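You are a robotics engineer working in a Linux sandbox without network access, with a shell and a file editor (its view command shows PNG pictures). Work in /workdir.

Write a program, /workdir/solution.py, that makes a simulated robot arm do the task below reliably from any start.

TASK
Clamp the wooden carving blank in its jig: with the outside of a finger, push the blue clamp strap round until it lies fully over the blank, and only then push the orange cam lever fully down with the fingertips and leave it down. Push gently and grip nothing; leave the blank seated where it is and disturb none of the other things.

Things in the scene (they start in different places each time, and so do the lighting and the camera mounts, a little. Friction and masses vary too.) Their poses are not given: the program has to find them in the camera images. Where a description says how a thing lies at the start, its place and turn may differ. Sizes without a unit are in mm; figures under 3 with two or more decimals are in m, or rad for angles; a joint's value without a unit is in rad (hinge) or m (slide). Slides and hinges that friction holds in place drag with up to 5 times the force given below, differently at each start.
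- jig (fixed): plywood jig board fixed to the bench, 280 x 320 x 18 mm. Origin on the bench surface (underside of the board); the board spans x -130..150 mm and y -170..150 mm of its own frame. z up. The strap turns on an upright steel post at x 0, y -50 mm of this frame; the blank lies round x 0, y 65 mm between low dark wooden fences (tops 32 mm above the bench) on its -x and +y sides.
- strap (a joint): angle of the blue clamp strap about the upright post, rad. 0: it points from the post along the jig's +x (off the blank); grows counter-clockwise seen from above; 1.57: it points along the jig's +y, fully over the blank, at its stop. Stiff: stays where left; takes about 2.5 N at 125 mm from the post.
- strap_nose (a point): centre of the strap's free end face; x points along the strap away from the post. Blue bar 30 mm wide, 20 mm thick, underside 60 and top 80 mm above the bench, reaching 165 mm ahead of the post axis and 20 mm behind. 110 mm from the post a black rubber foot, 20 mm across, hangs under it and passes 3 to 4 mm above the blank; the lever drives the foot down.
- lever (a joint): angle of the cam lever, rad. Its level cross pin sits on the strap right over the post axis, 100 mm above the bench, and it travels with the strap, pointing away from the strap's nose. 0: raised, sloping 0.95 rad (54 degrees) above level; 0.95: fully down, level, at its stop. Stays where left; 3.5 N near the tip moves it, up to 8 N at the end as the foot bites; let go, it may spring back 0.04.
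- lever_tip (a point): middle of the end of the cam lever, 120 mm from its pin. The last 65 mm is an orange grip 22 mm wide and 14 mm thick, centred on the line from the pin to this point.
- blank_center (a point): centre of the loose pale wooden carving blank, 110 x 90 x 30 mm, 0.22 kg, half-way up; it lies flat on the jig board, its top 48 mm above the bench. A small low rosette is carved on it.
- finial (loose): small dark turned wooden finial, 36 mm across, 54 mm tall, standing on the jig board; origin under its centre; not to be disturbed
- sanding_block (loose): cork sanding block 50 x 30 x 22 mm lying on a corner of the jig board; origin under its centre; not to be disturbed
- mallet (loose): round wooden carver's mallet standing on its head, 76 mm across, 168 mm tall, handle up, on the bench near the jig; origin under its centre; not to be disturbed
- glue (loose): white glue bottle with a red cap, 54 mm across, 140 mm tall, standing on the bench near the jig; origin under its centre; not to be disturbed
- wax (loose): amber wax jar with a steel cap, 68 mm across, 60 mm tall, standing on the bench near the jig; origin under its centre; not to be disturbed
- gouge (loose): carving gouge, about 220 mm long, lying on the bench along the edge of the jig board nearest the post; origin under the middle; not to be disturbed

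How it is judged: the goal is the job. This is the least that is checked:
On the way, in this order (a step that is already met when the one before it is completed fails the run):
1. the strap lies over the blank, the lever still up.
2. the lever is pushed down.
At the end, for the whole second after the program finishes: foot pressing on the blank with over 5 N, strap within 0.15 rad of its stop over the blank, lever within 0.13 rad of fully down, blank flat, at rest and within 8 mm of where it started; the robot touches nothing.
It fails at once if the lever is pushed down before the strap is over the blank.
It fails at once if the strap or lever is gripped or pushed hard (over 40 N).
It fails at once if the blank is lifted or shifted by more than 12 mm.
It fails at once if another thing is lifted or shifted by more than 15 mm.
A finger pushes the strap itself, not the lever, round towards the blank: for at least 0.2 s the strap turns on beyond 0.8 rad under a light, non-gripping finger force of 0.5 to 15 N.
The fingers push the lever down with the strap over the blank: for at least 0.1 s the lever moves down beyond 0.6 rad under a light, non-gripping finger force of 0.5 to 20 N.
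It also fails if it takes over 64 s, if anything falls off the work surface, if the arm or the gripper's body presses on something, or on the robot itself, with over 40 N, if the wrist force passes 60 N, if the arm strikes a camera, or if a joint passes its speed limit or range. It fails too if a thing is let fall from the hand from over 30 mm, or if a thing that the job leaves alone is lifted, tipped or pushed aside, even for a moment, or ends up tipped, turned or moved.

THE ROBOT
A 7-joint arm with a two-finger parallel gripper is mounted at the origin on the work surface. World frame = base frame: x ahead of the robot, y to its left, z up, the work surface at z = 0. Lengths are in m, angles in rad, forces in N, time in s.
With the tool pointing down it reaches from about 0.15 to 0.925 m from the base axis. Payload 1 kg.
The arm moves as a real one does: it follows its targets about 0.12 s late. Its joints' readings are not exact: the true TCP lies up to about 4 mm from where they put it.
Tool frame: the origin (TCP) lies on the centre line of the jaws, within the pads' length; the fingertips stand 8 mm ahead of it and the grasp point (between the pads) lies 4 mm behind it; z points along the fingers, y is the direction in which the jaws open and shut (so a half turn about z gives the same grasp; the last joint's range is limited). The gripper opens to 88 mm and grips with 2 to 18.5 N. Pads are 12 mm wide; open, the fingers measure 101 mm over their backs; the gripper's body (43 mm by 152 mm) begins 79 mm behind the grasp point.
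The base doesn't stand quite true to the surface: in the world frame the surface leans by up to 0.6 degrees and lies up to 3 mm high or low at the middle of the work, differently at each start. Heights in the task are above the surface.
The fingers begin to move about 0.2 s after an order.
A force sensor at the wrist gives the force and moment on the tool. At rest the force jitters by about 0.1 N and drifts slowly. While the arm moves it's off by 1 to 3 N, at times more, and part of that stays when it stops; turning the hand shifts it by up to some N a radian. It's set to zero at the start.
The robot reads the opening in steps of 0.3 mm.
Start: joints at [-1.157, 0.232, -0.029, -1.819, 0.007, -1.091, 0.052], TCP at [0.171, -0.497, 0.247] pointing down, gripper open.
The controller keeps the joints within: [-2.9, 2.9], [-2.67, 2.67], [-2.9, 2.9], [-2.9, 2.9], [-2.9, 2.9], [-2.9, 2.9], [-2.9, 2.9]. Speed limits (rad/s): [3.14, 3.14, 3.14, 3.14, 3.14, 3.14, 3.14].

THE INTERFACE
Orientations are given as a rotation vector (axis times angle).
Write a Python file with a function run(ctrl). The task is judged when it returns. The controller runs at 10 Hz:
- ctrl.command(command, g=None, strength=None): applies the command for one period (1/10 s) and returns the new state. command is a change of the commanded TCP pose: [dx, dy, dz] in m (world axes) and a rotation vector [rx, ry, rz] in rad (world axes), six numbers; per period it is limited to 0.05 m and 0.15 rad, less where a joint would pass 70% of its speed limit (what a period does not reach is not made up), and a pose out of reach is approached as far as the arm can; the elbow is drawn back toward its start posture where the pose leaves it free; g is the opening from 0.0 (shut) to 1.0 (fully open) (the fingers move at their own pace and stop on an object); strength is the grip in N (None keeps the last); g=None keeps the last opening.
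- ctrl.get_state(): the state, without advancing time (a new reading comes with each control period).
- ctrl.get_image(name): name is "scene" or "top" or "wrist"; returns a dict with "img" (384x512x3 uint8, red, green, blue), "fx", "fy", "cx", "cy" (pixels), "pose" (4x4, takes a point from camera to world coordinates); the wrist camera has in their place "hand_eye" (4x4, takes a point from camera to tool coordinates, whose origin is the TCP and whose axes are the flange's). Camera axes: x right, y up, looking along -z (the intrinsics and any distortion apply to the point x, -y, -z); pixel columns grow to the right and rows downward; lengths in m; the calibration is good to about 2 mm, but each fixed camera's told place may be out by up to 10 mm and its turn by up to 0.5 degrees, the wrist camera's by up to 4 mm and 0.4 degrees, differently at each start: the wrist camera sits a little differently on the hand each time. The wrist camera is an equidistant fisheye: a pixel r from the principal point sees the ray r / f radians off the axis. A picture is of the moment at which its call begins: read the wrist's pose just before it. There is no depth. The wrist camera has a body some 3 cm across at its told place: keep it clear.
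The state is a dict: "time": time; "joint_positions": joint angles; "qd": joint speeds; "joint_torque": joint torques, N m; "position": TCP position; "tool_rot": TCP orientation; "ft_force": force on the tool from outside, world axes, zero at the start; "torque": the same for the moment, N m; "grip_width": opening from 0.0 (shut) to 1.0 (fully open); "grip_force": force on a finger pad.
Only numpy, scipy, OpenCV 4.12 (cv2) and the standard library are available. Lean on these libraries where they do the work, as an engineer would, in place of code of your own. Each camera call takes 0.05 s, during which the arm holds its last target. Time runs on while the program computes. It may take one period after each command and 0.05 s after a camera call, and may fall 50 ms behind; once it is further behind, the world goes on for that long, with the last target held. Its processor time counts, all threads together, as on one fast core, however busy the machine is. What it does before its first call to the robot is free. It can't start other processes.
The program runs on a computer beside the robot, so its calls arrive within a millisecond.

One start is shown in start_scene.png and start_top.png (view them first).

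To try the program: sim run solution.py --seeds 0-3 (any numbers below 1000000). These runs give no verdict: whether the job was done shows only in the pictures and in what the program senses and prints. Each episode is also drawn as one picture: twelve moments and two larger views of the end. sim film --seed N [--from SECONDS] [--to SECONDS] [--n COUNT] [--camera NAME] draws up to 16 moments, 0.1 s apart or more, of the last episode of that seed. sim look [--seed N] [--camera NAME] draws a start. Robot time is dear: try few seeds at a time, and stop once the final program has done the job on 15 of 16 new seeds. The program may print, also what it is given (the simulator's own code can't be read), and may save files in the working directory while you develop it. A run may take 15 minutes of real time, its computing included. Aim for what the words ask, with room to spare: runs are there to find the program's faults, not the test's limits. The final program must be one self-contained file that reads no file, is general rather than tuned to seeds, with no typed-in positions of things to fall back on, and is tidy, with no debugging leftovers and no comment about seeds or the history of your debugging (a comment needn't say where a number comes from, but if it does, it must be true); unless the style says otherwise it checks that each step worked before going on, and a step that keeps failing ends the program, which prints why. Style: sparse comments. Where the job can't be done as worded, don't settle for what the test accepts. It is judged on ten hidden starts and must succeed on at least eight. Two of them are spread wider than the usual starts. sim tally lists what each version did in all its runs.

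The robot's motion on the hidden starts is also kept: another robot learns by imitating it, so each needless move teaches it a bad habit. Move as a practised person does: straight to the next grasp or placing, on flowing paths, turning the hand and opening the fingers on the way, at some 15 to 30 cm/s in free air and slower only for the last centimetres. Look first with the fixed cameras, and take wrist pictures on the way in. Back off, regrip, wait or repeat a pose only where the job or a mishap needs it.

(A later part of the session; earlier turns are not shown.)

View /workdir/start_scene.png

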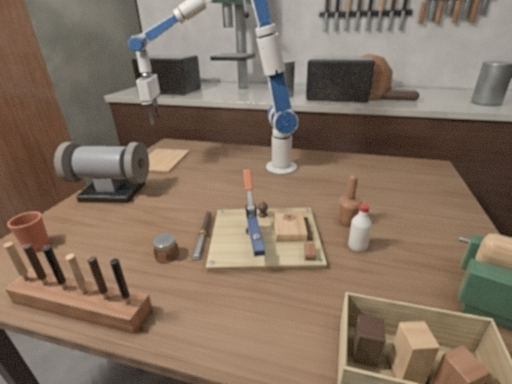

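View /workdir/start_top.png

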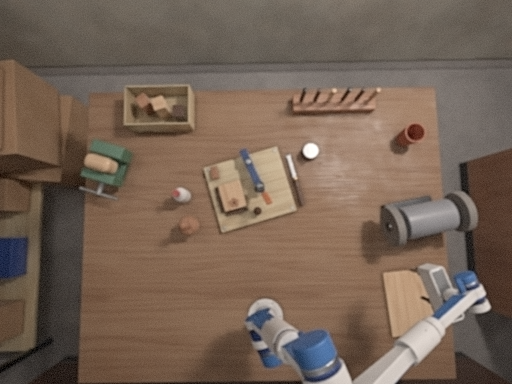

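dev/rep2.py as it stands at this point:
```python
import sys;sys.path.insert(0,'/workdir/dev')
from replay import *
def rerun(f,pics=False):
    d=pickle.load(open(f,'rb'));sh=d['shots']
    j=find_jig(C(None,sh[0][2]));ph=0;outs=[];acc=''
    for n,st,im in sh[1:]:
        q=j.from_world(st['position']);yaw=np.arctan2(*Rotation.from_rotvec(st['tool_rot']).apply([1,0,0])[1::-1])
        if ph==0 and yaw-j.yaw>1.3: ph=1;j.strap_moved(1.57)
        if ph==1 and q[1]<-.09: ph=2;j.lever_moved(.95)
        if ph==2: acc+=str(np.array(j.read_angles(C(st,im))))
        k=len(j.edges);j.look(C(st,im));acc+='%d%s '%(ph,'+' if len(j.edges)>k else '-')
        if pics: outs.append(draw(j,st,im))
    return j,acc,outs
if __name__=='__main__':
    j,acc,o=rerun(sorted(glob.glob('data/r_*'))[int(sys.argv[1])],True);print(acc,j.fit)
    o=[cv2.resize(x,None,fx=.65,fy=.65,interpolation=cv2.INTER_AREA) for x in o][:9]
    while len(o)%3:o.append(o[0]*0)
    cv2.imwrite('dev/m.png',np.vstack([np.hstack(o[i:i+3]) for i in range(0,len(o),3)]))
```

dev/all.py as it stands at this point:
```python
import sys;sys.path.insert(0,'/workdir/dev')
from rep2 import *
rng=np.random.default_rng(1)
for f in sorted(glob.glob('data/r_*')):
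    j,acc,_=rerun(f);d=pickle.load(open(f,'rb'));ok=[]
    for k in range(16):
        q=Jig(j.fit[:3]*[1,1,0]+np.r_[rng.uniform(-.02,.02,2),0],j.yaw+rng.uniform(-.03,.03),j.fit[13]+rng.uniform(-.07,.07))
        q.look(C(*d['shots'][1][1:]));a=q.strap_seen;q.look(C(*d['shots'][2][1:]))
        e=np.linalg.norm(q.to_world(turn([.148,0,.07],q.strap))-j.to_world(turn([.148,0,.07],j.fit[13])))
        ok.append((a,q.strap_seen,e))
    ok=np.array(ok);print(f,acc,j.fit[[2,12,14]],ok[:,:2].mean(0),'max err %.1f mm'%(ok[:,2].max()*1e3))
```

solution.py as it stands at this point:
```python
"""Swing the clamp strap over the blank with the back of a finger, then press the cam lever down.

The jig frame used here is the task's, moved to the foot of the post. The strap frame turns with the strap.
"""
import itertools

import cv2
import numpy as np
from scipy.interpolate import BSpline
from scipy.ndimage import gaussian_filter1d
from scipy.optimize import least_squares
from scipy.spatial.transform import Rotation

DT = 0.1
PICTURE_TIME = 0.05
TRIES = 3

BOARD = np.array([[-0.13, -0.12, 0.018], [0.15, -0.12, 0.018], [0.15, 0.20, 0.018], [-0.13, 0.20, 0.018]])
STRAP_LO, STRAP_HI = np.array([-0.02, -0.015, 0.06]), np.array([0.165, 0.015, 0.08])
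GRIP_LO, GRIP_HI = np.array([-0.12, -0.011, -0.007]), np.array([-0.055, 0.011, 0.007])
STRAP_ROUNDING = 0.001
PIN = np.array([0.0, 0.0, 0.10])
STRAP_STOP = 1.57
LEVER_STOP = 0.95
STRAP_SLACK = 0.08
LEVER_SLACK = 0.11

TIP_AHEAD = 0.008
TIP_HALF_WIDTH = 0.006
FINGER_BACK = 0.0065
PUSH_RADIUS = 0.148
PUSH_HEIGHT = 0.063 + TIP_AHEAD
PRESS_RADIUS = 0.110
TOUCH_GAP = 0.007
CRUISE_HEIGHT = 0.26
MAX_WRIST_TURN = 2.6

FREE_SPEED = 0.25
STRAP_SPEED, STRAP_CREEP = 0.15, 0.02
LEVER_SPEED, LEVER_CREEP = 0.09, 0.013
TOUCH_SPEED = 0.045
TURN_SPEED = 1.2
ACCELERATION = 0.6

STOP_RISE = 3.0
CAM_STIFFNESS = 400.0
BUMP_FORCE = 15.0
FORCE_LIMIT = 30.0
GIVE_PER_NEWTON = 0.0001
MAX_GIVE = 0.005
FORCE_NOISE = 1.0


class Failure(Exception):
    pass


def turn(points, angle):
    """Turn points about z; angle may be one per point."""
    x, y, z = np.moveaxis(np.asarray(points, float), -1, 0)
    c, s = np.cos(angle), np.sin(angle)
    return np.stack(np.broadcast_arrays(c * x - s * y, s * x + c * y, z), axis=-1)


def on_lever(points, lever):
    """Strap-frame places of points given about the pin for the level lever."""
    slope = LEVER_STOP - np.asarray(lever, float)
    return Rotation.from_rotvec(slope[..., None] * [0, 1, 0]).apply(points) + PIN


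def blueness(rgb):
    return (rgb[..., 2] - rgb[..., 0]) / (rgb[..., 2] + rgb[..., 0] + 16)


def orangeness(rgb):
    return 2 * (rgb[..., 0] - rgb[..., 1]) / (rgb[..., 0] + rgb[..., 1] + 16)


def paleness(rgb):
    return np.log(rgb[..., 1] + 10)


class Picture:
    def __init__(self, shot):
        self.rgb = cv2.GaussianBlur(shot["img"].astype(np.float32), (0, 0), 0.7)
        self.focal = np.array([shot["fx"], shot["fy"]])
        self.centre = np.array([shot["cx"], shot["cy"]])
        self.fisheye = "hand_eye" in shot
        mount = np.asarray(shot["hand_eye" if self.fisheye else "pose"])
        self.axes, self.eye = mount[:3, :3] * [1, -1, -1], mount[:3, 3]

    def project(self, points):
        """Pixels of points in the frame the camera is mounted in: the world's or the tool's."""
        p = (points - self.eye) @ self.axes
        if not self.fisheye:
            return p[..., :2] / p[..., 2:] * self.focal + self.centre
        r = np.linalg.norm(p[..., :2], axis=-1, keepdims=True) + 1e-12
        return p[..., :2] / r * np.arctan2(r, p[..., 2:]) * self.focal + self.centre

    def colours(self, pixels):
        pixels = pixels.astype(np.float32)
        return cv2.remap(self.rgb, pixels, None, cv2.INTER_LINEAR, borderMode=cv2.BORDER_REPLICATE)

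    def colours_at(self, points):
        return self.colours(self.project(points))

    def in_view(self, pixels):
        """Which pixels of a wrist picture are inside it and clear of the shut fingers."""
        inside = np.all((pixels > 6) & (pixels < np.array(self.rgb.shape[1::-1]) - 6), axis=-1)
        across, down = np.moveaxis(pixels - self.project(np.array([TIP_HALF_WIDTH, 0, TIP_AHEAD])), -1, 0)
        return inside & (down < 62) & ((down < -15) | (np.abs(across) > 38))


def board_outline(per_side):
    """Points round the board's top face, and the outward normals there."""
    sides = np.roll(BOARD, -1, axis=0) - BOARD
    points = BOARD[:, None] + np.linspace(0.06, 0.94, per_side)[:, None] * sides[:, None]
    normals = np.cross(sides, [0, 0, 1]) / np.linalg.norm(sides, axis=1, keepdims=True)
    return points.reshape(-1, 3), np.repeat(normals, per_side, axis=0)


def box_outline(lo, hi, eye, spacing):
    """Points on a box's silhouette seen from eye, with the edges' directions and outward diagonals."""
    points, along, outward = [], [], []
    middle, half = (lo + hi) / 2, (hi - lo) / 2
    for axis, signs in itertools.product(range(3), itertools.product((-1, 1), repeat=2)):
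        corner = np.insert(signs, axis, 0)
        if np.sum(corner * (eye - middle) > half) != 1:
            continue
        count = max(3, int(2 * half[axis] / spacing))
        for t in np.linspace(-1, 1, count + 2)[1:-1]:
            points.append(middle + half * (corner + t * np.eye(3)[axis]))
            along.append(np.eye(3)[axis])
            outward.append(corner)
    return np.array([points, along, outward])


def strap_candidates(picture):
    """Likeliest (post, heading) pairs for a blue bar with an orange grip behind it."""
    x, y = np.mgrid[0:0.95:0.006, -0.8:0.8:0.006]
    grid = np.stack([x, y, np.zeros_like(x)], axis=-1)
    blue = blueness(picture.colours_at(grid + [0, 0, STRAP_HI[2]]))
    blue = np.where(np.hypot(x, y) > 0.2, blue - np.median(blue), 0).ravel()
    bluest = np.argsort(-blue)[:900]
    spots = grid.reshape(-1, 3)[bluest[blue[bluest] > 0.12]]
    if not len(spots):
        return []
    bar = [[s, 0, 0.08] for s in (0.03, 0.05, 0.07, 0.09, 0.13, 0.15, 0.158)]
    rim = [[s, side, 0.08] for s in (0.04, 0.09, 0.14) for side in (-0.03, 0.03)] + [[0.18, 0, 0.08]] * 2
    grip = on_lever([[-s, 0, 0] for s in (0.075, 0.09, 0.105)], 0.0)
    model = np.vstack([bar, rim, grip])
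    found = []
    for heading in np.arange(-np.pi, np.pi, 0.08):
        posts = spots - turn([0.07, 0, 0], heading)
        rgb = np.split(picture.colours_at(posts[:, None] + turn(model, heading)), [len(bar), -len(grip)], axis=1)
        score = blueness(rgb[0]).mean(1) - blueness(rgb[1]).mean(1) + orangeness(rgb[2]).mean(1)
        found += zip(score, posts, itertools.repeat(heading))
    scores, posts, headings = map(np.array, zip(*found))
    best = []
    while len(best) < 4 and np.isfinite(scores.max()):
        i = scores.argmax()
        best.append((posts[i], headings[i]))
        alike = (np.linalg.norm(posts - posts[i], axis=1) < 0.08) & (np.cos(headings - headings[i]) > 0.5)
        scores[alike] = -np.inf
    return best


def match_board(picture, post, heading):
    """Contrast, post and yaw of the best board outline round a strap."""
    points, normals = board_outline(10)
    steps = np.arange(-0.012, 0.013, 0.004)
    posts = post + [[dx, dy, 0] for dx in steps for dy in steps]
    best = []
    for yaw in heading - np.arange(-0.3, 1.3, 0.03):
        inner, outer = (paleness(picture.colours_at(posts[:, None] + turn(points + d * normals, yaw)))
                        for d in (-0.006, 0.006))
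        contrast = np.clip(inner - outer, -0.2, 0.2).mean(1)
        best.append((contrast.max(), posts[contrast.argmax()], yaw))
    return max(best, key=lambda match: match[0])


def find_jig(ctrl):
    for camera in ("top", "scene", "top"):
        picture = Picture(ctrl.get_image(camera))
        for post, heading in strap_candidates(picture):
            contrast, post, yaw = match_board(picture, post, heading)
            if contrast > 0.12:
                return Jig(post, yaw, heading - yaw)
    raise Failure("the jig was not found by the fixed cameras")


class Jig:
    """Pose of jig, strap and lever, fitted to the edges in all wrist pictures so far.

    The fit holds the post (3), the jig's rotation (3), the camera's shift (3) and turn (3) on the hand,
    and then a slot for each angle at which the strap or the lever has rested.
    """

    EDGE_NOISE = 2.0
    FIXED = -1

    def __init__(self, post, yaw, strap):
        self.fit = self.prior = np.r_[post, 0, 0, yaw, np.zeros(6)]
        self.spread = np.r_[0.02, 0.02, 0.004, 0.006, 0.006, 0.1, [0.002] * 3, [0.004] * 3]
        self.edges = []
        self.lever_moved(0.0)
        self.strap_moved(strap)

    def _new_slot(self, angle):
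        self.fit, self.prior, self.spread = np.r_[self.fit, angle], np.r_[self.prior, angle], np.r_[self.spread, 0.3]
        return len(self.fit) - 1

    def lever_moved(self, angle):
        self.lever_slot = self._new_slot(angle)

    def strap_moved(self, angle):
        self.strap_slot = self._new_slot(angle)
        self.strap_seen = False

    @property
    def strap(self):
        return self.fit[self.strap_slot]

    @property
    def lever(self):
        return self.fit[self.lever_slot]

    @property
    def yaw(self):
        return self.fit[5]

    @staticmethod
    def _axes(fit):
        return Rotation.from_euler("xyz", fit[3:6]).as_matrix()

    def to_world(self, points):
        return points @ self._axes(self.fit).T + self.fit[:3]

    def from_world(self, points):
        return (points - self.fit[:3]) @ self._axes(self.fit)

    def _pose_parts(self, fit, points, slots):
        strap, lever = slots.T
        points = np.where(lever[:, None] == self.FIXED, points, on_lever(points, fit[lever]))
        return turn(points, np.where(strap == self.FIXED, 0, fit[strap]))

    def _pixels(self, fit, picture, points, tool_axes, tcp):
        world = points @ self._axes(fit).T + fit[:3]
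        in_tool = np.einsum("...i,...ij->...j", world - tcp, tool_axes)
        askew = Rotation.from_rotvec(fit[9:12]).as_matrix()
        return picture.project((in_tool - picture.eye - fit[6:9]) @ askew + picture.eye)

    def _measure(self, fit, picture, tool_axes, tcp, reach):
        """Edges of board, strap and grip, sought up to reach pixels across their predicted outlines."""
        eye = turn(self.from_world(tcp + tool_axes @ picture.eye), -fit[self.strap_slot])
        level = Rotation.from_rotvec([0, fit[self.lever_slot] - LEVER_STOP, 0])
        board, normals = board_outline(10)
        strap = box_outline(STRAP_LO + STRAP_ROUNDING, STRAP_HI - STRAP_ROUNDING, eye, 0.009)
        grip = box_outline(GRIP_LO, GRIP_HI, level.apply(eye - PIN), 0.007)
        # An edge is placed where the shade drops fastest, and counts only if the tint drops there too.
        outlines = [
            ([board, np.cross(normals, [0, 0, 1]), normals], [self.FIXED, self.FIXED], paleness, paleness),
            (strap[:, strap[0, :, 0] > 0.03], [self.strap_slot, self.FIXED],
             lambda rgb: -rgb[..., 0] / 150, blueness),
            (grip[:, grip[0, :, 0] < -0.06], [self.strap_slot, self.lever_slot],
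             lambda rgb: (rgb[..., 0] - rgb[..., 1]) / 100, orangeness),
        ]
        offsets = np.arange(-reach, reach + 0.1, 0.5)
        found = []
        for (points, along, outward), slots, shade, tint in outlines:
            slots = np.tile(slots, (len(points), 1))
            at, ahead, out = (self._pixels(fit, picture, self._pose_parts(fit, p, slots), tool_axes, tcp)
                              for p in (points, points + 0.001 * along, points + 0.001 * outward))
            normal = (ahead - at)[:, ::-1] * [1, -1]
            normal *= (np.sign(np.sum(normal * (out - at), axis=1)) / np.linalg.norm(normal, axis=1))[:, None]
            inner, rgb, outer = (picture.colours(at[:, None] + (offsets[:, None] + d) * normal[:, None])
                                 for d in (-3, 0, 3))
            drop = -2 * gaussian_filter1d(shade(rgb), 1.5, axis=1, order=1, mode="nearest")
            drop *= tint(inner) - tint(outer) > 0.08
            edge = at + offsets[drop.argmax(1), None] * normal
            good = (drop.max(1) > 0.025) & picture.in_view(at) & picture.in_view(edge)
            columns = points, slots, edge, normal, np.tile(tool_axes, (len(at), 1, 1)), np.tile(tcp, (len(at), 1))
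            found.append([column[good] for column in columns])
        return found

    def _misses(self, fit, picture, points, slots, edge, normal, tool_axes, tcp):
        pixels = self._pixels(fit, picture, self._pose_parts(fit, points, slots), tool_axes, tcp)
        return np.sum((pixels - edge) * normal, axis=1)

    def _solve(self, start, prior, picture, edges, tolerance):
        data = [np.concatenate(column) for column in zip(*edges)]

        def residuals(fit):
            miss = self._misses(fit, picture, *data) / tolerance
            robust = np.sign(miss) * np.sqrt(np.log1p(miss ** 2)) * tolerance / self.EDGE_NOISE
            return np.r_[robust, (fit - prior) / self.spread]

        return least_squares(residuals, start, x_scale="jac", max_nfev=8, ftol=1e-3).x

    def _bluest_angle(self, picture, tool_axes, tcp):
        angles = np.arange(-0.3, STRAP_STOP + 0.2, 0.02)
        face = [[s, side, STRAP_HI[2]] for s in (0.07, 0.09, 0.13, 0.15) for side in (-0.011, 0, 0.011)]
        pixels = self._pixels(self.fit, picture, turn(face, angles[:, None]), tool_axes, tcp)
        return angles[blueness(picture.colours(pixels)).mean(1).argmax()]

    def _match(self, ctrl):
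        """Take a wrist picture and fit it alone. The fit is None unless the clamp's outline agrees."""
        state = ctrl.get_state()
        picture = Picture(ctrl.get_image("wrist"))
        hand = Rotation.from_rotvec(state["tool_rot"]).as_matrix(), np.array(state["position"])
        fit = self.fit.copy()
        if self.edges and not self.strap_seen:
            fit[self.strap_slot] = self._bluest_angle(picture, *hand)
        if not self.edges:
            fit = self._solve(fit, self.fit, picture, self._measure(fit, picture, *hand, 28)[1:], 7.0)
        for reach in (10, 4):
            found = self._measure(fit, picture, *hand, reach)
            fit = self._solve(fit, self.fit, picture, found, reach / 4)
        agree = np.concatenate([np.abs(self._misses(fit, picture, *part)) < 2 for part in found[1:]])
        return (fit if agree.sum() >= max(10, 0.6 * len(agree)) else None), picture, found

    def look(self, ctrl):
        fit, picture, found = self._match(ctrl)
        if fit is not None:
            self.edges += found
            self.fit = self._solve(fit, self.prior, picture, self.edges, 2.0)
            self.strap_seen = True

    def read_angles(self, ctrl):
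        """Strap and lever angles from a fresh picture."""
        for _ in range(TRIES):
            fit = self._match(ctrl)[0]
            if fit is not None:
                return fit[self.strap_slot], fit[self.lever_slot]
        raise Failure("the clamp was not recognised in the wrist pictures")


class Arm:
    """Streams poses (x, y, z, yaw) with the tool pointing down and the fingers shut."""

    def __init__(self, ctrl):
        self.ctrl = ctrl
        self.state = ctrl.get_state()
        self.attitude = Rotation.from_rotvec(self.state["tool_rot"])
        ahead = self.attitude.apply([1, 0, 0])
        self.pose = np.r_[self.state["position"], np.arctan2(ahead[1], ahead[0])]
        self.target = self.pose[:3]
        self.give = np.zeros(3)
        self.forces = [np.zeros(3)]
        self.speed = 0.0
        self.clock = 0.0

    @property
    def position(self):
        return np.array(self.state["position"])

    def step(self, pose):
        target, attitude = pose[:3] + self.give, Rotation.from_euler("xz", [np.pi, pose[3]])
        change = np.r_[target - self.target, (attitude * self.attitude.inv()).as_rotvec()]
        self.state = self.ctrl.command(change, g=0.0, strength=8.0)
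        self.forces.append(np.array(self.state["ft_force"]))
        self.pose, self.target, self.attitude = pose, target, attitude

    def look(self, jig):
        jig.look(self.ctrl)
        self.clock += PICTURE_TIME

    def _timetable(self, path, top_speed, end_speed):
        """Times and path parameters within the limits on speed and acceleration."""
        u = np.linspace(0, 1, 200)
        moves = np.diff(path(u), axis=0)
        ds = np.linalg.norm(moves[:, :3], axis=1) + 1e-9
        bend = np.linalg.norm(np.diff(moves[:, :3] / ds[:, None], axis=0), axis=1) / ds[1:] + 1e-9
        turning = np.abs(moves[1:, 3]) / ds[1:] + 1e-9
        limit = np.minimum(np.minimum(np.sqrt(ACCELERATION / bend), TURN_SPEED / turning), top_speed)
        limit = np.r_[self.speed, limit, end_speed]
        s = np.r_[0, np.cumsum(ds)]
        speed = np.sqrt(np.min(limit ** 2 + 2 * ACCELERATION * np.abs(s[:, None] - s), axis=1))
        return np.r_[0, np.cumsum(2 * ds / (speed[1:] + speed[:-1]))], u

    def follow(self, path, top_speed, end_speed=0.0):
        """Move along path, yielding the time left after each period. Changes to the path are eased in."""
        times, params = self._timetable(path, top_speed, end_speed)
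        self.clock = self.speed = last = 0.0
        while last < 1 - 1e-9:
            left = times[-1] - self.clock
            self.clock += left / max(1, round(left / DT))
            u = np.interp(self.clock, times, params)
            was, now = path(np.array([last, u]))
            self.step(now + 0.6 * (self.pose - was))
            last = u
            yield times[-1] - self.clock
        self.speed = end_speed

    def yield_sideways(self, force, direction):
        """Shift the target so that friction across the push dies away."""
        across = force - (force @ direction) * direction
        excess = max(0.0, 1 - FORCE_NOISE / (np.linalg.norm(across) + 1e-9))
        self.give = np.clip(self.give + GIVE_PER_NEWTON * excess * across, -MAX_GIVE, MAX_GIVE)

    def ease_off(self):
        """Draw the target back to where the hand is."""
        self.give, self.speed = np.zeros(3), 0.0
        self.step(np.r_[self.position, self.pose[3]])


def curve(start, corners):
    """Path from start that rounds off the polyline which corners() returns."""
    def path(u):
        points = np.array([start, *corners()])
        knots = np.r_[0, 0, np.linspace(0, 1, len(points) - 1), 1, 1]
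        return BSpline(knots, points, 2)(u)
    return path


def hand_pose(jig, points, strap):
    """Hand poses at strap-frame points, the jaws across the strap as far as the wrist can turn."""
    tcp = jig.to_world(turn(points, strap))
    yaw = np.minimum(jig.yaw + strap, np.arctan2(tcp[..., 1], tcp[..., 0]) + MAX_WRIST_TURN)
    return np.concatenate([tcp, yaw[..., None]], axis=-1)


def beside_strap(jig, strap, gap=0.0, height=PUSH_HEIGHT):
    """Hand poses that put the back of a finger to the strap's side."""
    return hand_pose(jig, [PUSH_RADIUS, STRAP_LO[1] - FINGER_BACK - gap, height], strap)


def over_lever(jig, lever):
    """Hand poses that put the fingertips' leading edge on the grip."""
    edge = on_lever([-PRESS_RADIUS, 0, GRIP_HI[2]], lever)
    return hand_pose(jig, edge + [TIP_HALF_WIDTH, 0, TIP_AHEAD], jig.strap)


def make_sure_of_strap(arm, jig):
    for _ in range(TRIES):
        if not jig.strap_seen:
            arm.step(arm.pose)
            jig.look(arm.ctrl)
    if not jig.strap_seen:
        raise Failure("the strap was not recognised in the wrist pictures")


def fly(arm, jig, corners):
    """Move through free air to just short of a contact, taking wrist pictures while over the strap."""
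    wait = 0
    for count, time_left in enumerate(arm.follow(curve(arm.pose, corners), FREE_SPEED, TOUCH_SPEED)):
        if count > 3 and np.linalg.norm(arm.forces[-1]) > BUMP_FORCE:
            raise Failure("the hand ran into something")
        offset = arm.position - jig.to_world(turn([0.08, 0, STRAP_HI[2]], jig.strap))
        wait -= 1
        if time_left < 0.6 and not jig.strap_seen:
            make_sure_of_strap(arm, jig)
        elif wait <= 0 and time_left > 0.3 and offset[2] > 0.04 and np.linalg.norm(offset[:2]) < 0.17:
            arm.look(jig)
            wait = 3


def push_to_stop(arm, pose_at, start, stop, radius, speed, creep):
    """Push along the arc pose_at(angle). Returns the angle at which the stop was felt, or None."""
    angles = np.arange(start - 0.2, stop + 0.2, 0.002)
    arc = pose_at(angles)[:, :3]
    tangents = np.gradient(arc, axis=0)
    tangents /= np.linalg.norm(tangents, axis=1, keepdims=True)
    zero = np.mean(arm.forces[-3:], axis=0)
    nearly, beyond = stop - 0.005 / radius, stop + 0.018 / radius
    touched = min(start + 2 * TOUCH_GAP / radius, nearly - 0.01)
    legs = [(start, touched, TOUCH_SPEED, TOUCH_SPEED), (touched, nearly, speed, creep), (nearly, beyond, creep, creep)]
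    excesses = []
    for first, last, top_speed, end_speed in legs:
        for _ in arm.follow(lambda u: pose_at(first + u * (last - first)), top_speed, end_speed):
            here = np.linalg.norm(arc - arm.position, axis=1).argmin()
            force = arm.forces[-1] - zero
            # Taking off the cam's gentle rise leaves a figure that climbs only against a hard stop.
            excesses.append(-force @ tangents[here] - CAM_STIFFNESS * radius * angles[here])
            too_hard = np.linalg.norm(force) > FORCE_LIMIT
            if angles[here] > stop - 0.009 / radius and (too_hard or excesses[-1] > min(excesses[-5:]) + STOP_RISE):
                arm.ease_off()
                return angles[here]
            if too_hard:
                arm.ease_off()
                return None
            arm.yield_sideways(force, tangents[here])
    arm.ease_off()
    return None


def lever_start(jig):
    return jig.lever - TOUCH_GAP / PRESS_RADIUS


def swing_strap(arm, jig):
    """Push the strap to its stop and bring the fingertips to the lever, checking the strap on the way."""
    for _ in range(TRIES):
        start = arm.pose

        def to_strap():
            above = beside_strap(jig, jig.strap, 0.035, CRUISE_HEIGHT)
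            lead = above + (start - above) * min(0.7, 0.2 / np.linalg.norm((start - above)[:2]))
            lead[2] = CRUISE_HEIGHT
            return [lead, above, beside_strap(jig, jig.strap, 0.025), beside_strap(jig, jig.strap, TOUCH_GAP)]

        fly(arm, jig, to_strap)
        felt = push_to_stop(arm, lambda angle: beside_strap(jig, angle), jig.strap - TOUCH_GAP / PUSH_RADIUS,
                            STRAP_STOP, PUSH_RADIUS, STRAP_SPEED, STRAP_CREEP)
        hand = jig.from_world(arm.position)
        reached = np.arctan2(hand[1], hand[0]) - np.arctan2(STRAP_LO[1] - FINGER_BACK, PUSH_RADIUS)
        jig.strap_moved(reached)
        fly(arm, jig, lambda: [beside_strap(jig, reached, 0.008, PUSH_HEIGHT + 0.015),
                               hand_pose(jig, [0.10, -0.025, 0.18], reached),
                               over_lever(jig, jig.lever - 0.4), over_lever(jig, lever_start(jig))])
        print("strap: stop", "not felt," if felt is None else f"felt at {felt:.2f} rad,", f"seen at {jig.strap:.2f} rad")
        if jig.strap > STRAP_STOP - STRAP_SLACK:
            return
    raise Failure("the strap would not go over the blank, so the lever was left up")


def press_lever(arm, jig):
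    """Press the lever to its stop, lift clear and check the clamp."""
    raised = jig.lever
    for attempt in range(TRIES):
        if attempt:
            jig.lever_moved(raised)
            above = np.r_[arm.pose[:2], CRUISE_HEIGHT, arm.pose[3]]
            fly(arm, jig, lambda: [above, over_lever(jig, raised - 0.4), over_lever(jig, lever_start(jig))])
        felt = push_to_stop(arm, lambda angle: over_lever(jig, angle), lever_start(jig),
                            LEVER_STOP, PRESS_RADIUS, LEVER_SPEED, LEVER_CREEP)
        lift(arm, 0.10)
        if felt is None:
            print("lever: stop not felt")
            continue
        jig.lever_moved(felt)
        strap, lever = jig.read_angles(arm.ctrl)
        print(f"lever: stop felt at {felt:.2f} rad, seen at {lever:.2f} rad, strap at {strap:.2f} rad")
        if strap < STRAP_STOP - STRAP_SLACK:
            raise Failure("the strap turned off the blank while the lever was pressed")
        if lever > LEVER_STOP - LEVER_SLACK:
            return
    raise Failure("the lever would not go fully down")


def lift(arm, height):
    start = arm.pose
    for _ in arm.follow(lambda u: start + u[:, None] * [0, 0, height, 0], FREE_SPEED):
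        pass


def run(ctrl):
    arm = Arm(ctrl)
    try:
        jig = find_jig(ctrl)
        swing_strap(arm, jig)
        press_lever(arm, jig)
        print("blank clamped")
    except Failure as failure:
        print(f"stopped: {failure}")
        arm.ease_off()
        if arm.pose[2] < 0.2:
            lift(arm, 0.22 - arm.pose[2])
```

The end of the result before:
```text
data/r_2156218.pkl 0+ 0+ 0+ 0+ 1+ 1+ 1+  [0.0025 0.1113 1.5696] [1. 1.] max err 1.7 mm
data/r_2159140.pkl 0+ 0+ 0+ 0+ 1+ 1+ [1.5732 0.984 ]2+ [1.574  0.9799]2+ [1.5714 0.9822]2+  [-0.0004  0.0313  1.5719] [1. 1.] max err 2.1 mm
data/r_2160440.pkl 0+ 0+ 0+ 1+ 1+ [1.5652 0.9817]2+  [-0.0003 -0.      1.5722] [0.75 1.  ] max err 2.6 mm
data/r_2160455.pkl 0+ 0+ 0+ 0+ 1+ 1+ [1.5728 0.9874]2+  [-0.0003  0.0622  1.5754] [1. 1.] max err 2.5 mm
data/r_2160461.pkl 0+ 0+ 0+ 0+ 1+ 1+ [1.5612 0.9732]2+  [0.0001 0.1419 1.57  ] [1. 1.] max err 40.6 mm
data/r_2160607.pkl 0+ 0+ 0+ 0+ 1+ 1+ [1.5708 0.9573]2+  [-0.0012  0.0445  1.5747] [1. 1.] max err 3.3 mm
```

```bash
cd /workdir; cat > dev/dbg.py <<'E'
import sys;sys.path.insert(0,'/workdir/dev')
from rep2 import *
rng=np.random.default_rng(2)
for f in sorted(glob.glob('data/r_*'))[2:5:2]:
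    j,acc,_=rerun(f);d=pickle.load(open(f,'rb'));st,im=d['shots'][1][1:]
    hand=Rotation.from_rotvec(st['tool_rot']).as_matrix(),st['position'];pic=Picture(im)
    for k in range(40):
        q=Jig(j.fit[:3]*[1,1,0]+np.r_[rng.uniform(-.02,.02,2),0],j.yaw+rng.uniform(-.03,.03),j.fit[13]+rng.uniform(-.07,.07))
        f1=q._solve(q.fit,q.fit,pic,q._measure(q.fit,pic,*hand,28)[1:],7.)
        fit,_,found=q._match(C(st,im))
        if fit is None or np.abs(fit-j.fit[:14])[:2].max()>.005:
            I=[0,1,2,5,12,13];print(f,(q.fit-j.fit[:14])[I],(f1-j.fit[:14])[I],None if fit is None else ((fit-j.fit[:14])[I],[((abs(q._misses(fit,pic,*p))<2).sum(),len(p[0])) for p in found]))
E
python3 dev/dbg.py
```

```text
data/r_2160440.pkl [-0.0095 -0.0081  0.0003  0.0189  0.     -0.0571] [ 0.0021 -0.0022  0.0048  0.0184  0.     -0.0613] None
data/r_2160440.pkl [-0.009   0.0063  0.0003  0.0037  0.     -0.049 ] [ 0.0025  0.0006  0.0026  0.004   0.     -0.0467] None
data/r_2160440.pkl [-0.0027  0.0068  0.0003 -0.0046  0.      0.0186] [ 0.0028 -0.0008  0.0025 -0.0086  0.     -0.0173] None
data/r_2160440.pkl [-0.0062  0.0004  0.0003  0.0235  0.      0.0386] [ 0.0029 -0.0006  0.0031  0.0138  0.     -0.0481] None
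data/r_2160440.pkl [-0.0073  0.017   0.0003 -0.0017  0.      0.0271] [ 0.0008 -0.0015  0.0035 -0.006   0.     -0.0109] None
data/r_2160440.pkl [ 0.0072  0.014   0.0003  0.0087  0.     -0.0131] [ 0.0017 -0.0026  0.0032  0.0076  0.     -0.0226] None
data/r_2160440.pkl [-0.016  -0.0185  0.0003  0.0121  0.     -0.0061] [ 0.0016 -0.0004  0.0037  0.0073  0.     -0.0492] None
data/r_2160440.pkl [ 0.0159  0.0134  0.0003 -0.0069  0.      0.0663] [-0.0075 -0.0039  0.004  -0.0122  0.      0.0191] None
data/r_2160440.pkl [-0.0131 -0.0128  0.0003  0.0062  0.     -0.0542] [ 0.0017 -0.0007  0.0033  0.0068  0.     -0.0488] None
data/r_2160440.pkl [-0.0192  0.0133  0.0003 -0.024   0.     -0.0069] [ 0.004   0.0052  0.0006 -0.0279  0.     -0.0421] None
data/r_2160440.pkl [-0.0005  0.0048  0.0003  0.0002  0.      0.0612] [-0.0001 -0.0042  0.0041 -0.0057  0.      0.0075] None
data/r_2160440.pkl [0.01   0.003  0.0003 0.007  0.     0.0009] [ 0.0015 -0.0061  0.0042  0.007   0.      0.0001] None
data/r_2160440.pkl [-0.0183 -0.0082  0.0003  0.0256  0.      0.0398] [ 0.0017  0.001   0.004   0.0149  0.     -0.0565] None
data/r_2160440.pkl [ 0.0009 -0.0197  0.0003 -0.0211  0.     -0.0406] [ 0.0009 -0.0034  0.0036 -0.0155  0.      0.0102] None
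data/r_2160440.pkl [-0.0024 -0.0079  0.0003  0.0068  0.     -0.03  ] [ 0.0022 -0.0025  0.0041  0.0066  0.     -0.0321] None
data/r_2160440.pkl [ 0.0164  0.0185  0.0003 -0.0264  0.     -0.0407] [ 0.0012 -0.0044  0.0044 -0.0198  0.      0.0192] None
data/r_2160440.pkl [ 0.0118 -0.0179  0.0003  0.0286  0.      0.016 ] [ 0.0005 -0.0059  0.004   0.0248 -0.6183 -0.0179] None
data/r_2160440.pkl [-0.0021  0.0122  0.0003  0.0194  0.      0.0066] [ 0.0016 -0.0003  0.0024  0.0143  0.     -0.0399] None
data/r_2160440.pkl [ 0.0085 -0.0123  0.0003  0.0029  0.     -0.0295] [-0.0012 -0.0031  0.0031  0.0052  0.     -0.0086] None
data/r_2160440.pkl [-0.0118 -0.0097  0.0003 -0.0021  0.      0.0446] [ 0.0011 -0.0017  0.0052 -0.0102  0.     -0.0287] None
data/r_2160440.pkl [ 0.0056 -0.0056  0.0003  0.0118  0.     -0.0578] [-0.0007 -0.0021  0.0025  0.0165  0.     -0.0155] None
data/r_2160440.pkl [-0.0012  0.0035  0.0003  0.0076  0.      0.027 ] [ 0.0015 -0.0043  0.004   0.0041  0.     -0.0046] None
data/r_2160461.pkl [-0.0165 -0.014  -0.0001 -0.0273 -0.1419  0.0172] [-0.0277 -0.0045 -0.0015 -0.0273 -0.3306  0.0176] (array([-0.0203, -0.0009, -0.0004,  0.0481, -0.1421, -0.0763]), [(np.int64(10), 16), (np.int64(27), 32), (np.int64(3), 6)])
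```

```bash
cd /workdir; python3 - <<'E'
s=open('solution.py').read()
def rep(a,b):
    global s
    assert s.count(a)==1,(a,s.count(a))
    s=s.replace(a,b)
rep('''    bar = [[s, 0, 0.08] for s in (0.03, 0.05, 0.07, 0.09, 0.13, 0.15, 0.158)]
    rim = [[s, side, 0.08] for s in (0.04, 0.09, 0.14) for side in (-0.03, 0.03)] + [[0.18, 0, 0.08]] * 2
''','')
rep("np.vstack([bar, rim, grip])","np.vstack([ON_STRAP, OFF_STRAP, grip])")
rep('''        rgb = np.split(picture.colours_at(posts[:, None] + turn(model, heading)), [len(bar), -len(grip)], axis=1)
        score = blueness(rgb[0]).mean(1) - blueness(rgb[1]).mean(1) + orangeness(rgb[2]).mean(1)
''','''        rgb = picture.colours_at(posts[:, None] + turn(model, heading))
        on, off, behind = np.split(rgb, [len(ON_STRAP), -len(grip)], axis=1)
        score = blueness(on).mean(1) - blueness(off).mean(1) + orangeness(behind).mean(1)
''')
rep("STRAP_ROUNDING = 0.001\n","""STRAP_ROUNDING, GRIP_ROUNDING = 0.001, 0.0004
ON_STRAP = np.array([[s, 0, 0.08] for s in (0.03, 0.05, 0.07, 0.09, 0.13, 0.15, 0.158)])
OFF_STRAP = np.array([[s, side, 0.08] for s in (0.04, 0.09, 0.14, 0.18) for side in (-0.03, 0.03)] + [[0.18, 0, 0.08]])
""")
rep("box_outline(GRIP_LO, GRIP_HI,","box_outline(GRIP_LO + GRIP_ROUNDING, GRIP_HI - GRIP_ROUNDING,")
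rep('''        if not self.edges:
            fit = self._solve(fit, self.fit, picture, self._measure(fit, picture, *hand, 28)[1:], 7.0)
''','')
rep('''        if self.edges and not self.strap_seen:
''','''        if not self.edges:
            fit[:3] = self._best_post(picture, *hand)
        elif not self.strap_seen:
''')
rep("    def _bluest_angle",'''    def _best_post(self, picture, tool_axes, tcp):
        """Search round the fixed camera's estimate for the place where board and strap fit best."""
        steps = np.arange(-0.032, 0.033, 0.004)
        shifts = np.array([[dx, dy, 0] for dx in steps for dy in steps])

        def sample(points, feature):
            pixels = self._pixels(self.fit, picture, points + shifts[:, None], tool_axes, tcp)
            return np.where(picture.in_view(pixels), feature(picture.colours(pixels)), np.nan)

        points, normals = board_outline(10)
        step = sample(points - 0.005 * normals, paleness) - sample(points + 0.005 * normals, paleness)
        board = np.nan_to_num(np.clip(step, -0.2, 0.2)).mean(1)
        on, off = (np.nan_to_num(sample(turn(p, self.strap), blueness)).mean(1) for p in (ON_STRAP, OFF_STRAP))
        return self.to_world(shifts[np.argmax(2 * board + on - off)])

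    def _bluest_angle''')
rep('''        agree = np.concatenate([np.abs(self._misses(fit, picture, *part)) < 2 for part in found[1:]])
        return (fit if agree.sum() >= max(10, 0.6 * len(agree)) else None), picture, found
''','''        board, strap, grip = (np.abs(self._misses(fit, picture, *part)) < 2.5 for part in found)
        matched = all(agree.sum() >= max(10, 0.6 * len(agree)) for agree in (board, np.r_[strap, grip]))
        return (fit if matched else None), picture, found
''')
rep("unless the clamp's outline agrees","unless board and clamp outlines agree with it")
open('solution.py','w').write(s)
E
sed -i 's/range(16)/range(40)/; s/uniform(-.02,.02,2)/uniform(-.022,.022,2)/' dev/all.py; python3 dev/all.py
cat > dev/cnt.py <<'E'
import sys;sys.path.insert(0,'/workdir/dev')
from rep2 import *
m=Jig._match
def mm(self,c):
    fit,p,found=m(self,c)
    print('   ',None if fit is None else ['%d/%d'%((abs(self._misses(fit,p,*x))<2.5).sum(),len(x[0])) for x in found],end='');return fit,p,found
Jig._match=mm
for f in sorted(glob.glob('data/r_*'))[int(sys.argv[1]):]: rerun(f);print()
E
python3 dev/cnt.py 0
```

```text
data/r_2156218.pkl 0+ 0+ 0+ 0+ 1+ 1+ 1+  [0.0025 0.0867 1.5692] [1. 1.] max err 1.8 mm
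data/r_2159140.pkl 0+ 0+ 0+ 0+ 1+ 1+ [1.5726 0.9606]2+ [1.5732 0.9503]2+ [1.5735 0.952 ]2+  [-0.0002  0.0308  1.572 ] [1. 1.] max err 2.1 mm
data/r_2160440.pkl 0+ 0+ 0+ 1+ 1+ [1.5651 0.9589]2+  [-0.0004 -0.      1.5723] [0.975 1.   ] max err 2.7 mm
data/r_2160455.pkl 0+ 0+ 0+ 0+ 1+ 1+ [1.5725 0.9606]2+  [-0.0003  0.0543  1.5749] [1. 1.] max err 2.5 mm
data/r_2160461.pkl 0+ 0+ 0+ 0+ 1+ 1+ [1.5612 0.9509]2+  [0.0002 0.1304 1.5702] [1. 1.] max err 2.5 mm
data/r_2160607.pkl 0+ 0+ 0+ 0+ 1+ 1+ [1.57   0.9236]2+  [-0.0011  0.0551  1.5748] [1. 1.] max err 2.7 mm
    ['34/35', '32/36', '12/12']    ['30/31', '30/35', '2/4']    ['27/27', '33/36', '0/0']    ['26/26', '33/35', '0/0']    ['19/19', '19/19', '0/0']    ['22/23', '27/27', '0/0']    ['30/30', '26/27', '0/0']
    ['32/32', '36/36', '15/19']    ['31/31', '36/36', '4/4']    ['28/28', '31/31', '0/0']    ['23/23', '33/33', '0/0']    ['22/22', '23/23', '0/0']    ['30/30', '32/32', '0/0']    ['22/23', '3/3', '21/21']    ['22/23', '3/3', '21/21']    ['22/23', '3/3', '21/21']    ['22/23', '3/3', '21/21']    ['22/23', '3/3', '21/21']    ['22/23', '3/3', '21/21']
    ['27/28', '22/36', '0/0']    ['22/23', '35/36', '0/0']    ['23/23', '36/36', '0/0']    ['22/22', '17/21', '0/0']    ['28/28', '25/27', '0/0']    ['23/23', '8/8', '21/21']    ['23/23', '8/8', '21/21']
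    ['33/33', '30/34', '9/17']    ['29/29', '31/34', '1/1']    ['28/28', '32/32', '0/0']    ['22/22', '28/28', '0/0']    ['22/22', '19/19', '0/0']    ['28/28', '24/24', '0/0']    ['22/22', '4/4', '21/21']    ['22/22', '4/4', '21/21']
    ['30/30', '32/35', '10/10']    ['29/29', '33/34', '0/0']    ['26/26', '32/34', '0/0']    ['21/21', '24/27', '0/0']    ['22/22', '24/24', '0/0']    ['29/29', '29/29', '0/0']    ['23/23', '6/6', '21/21']    ['23/23', '6/6', '21/21']
    ['33/33', '34/34', '11/16']    ['29/29', '36/36', '2/2']    ['25/25', '36/36', '0/0']    ['22/22', '30/30', '0/0']    ['22/22', '24/24', '0/0']    ['27/27', '30/33', '0/0']    ['22/22', '7/7', '20/21']    ['22/22', '7/7', '20/21']
```

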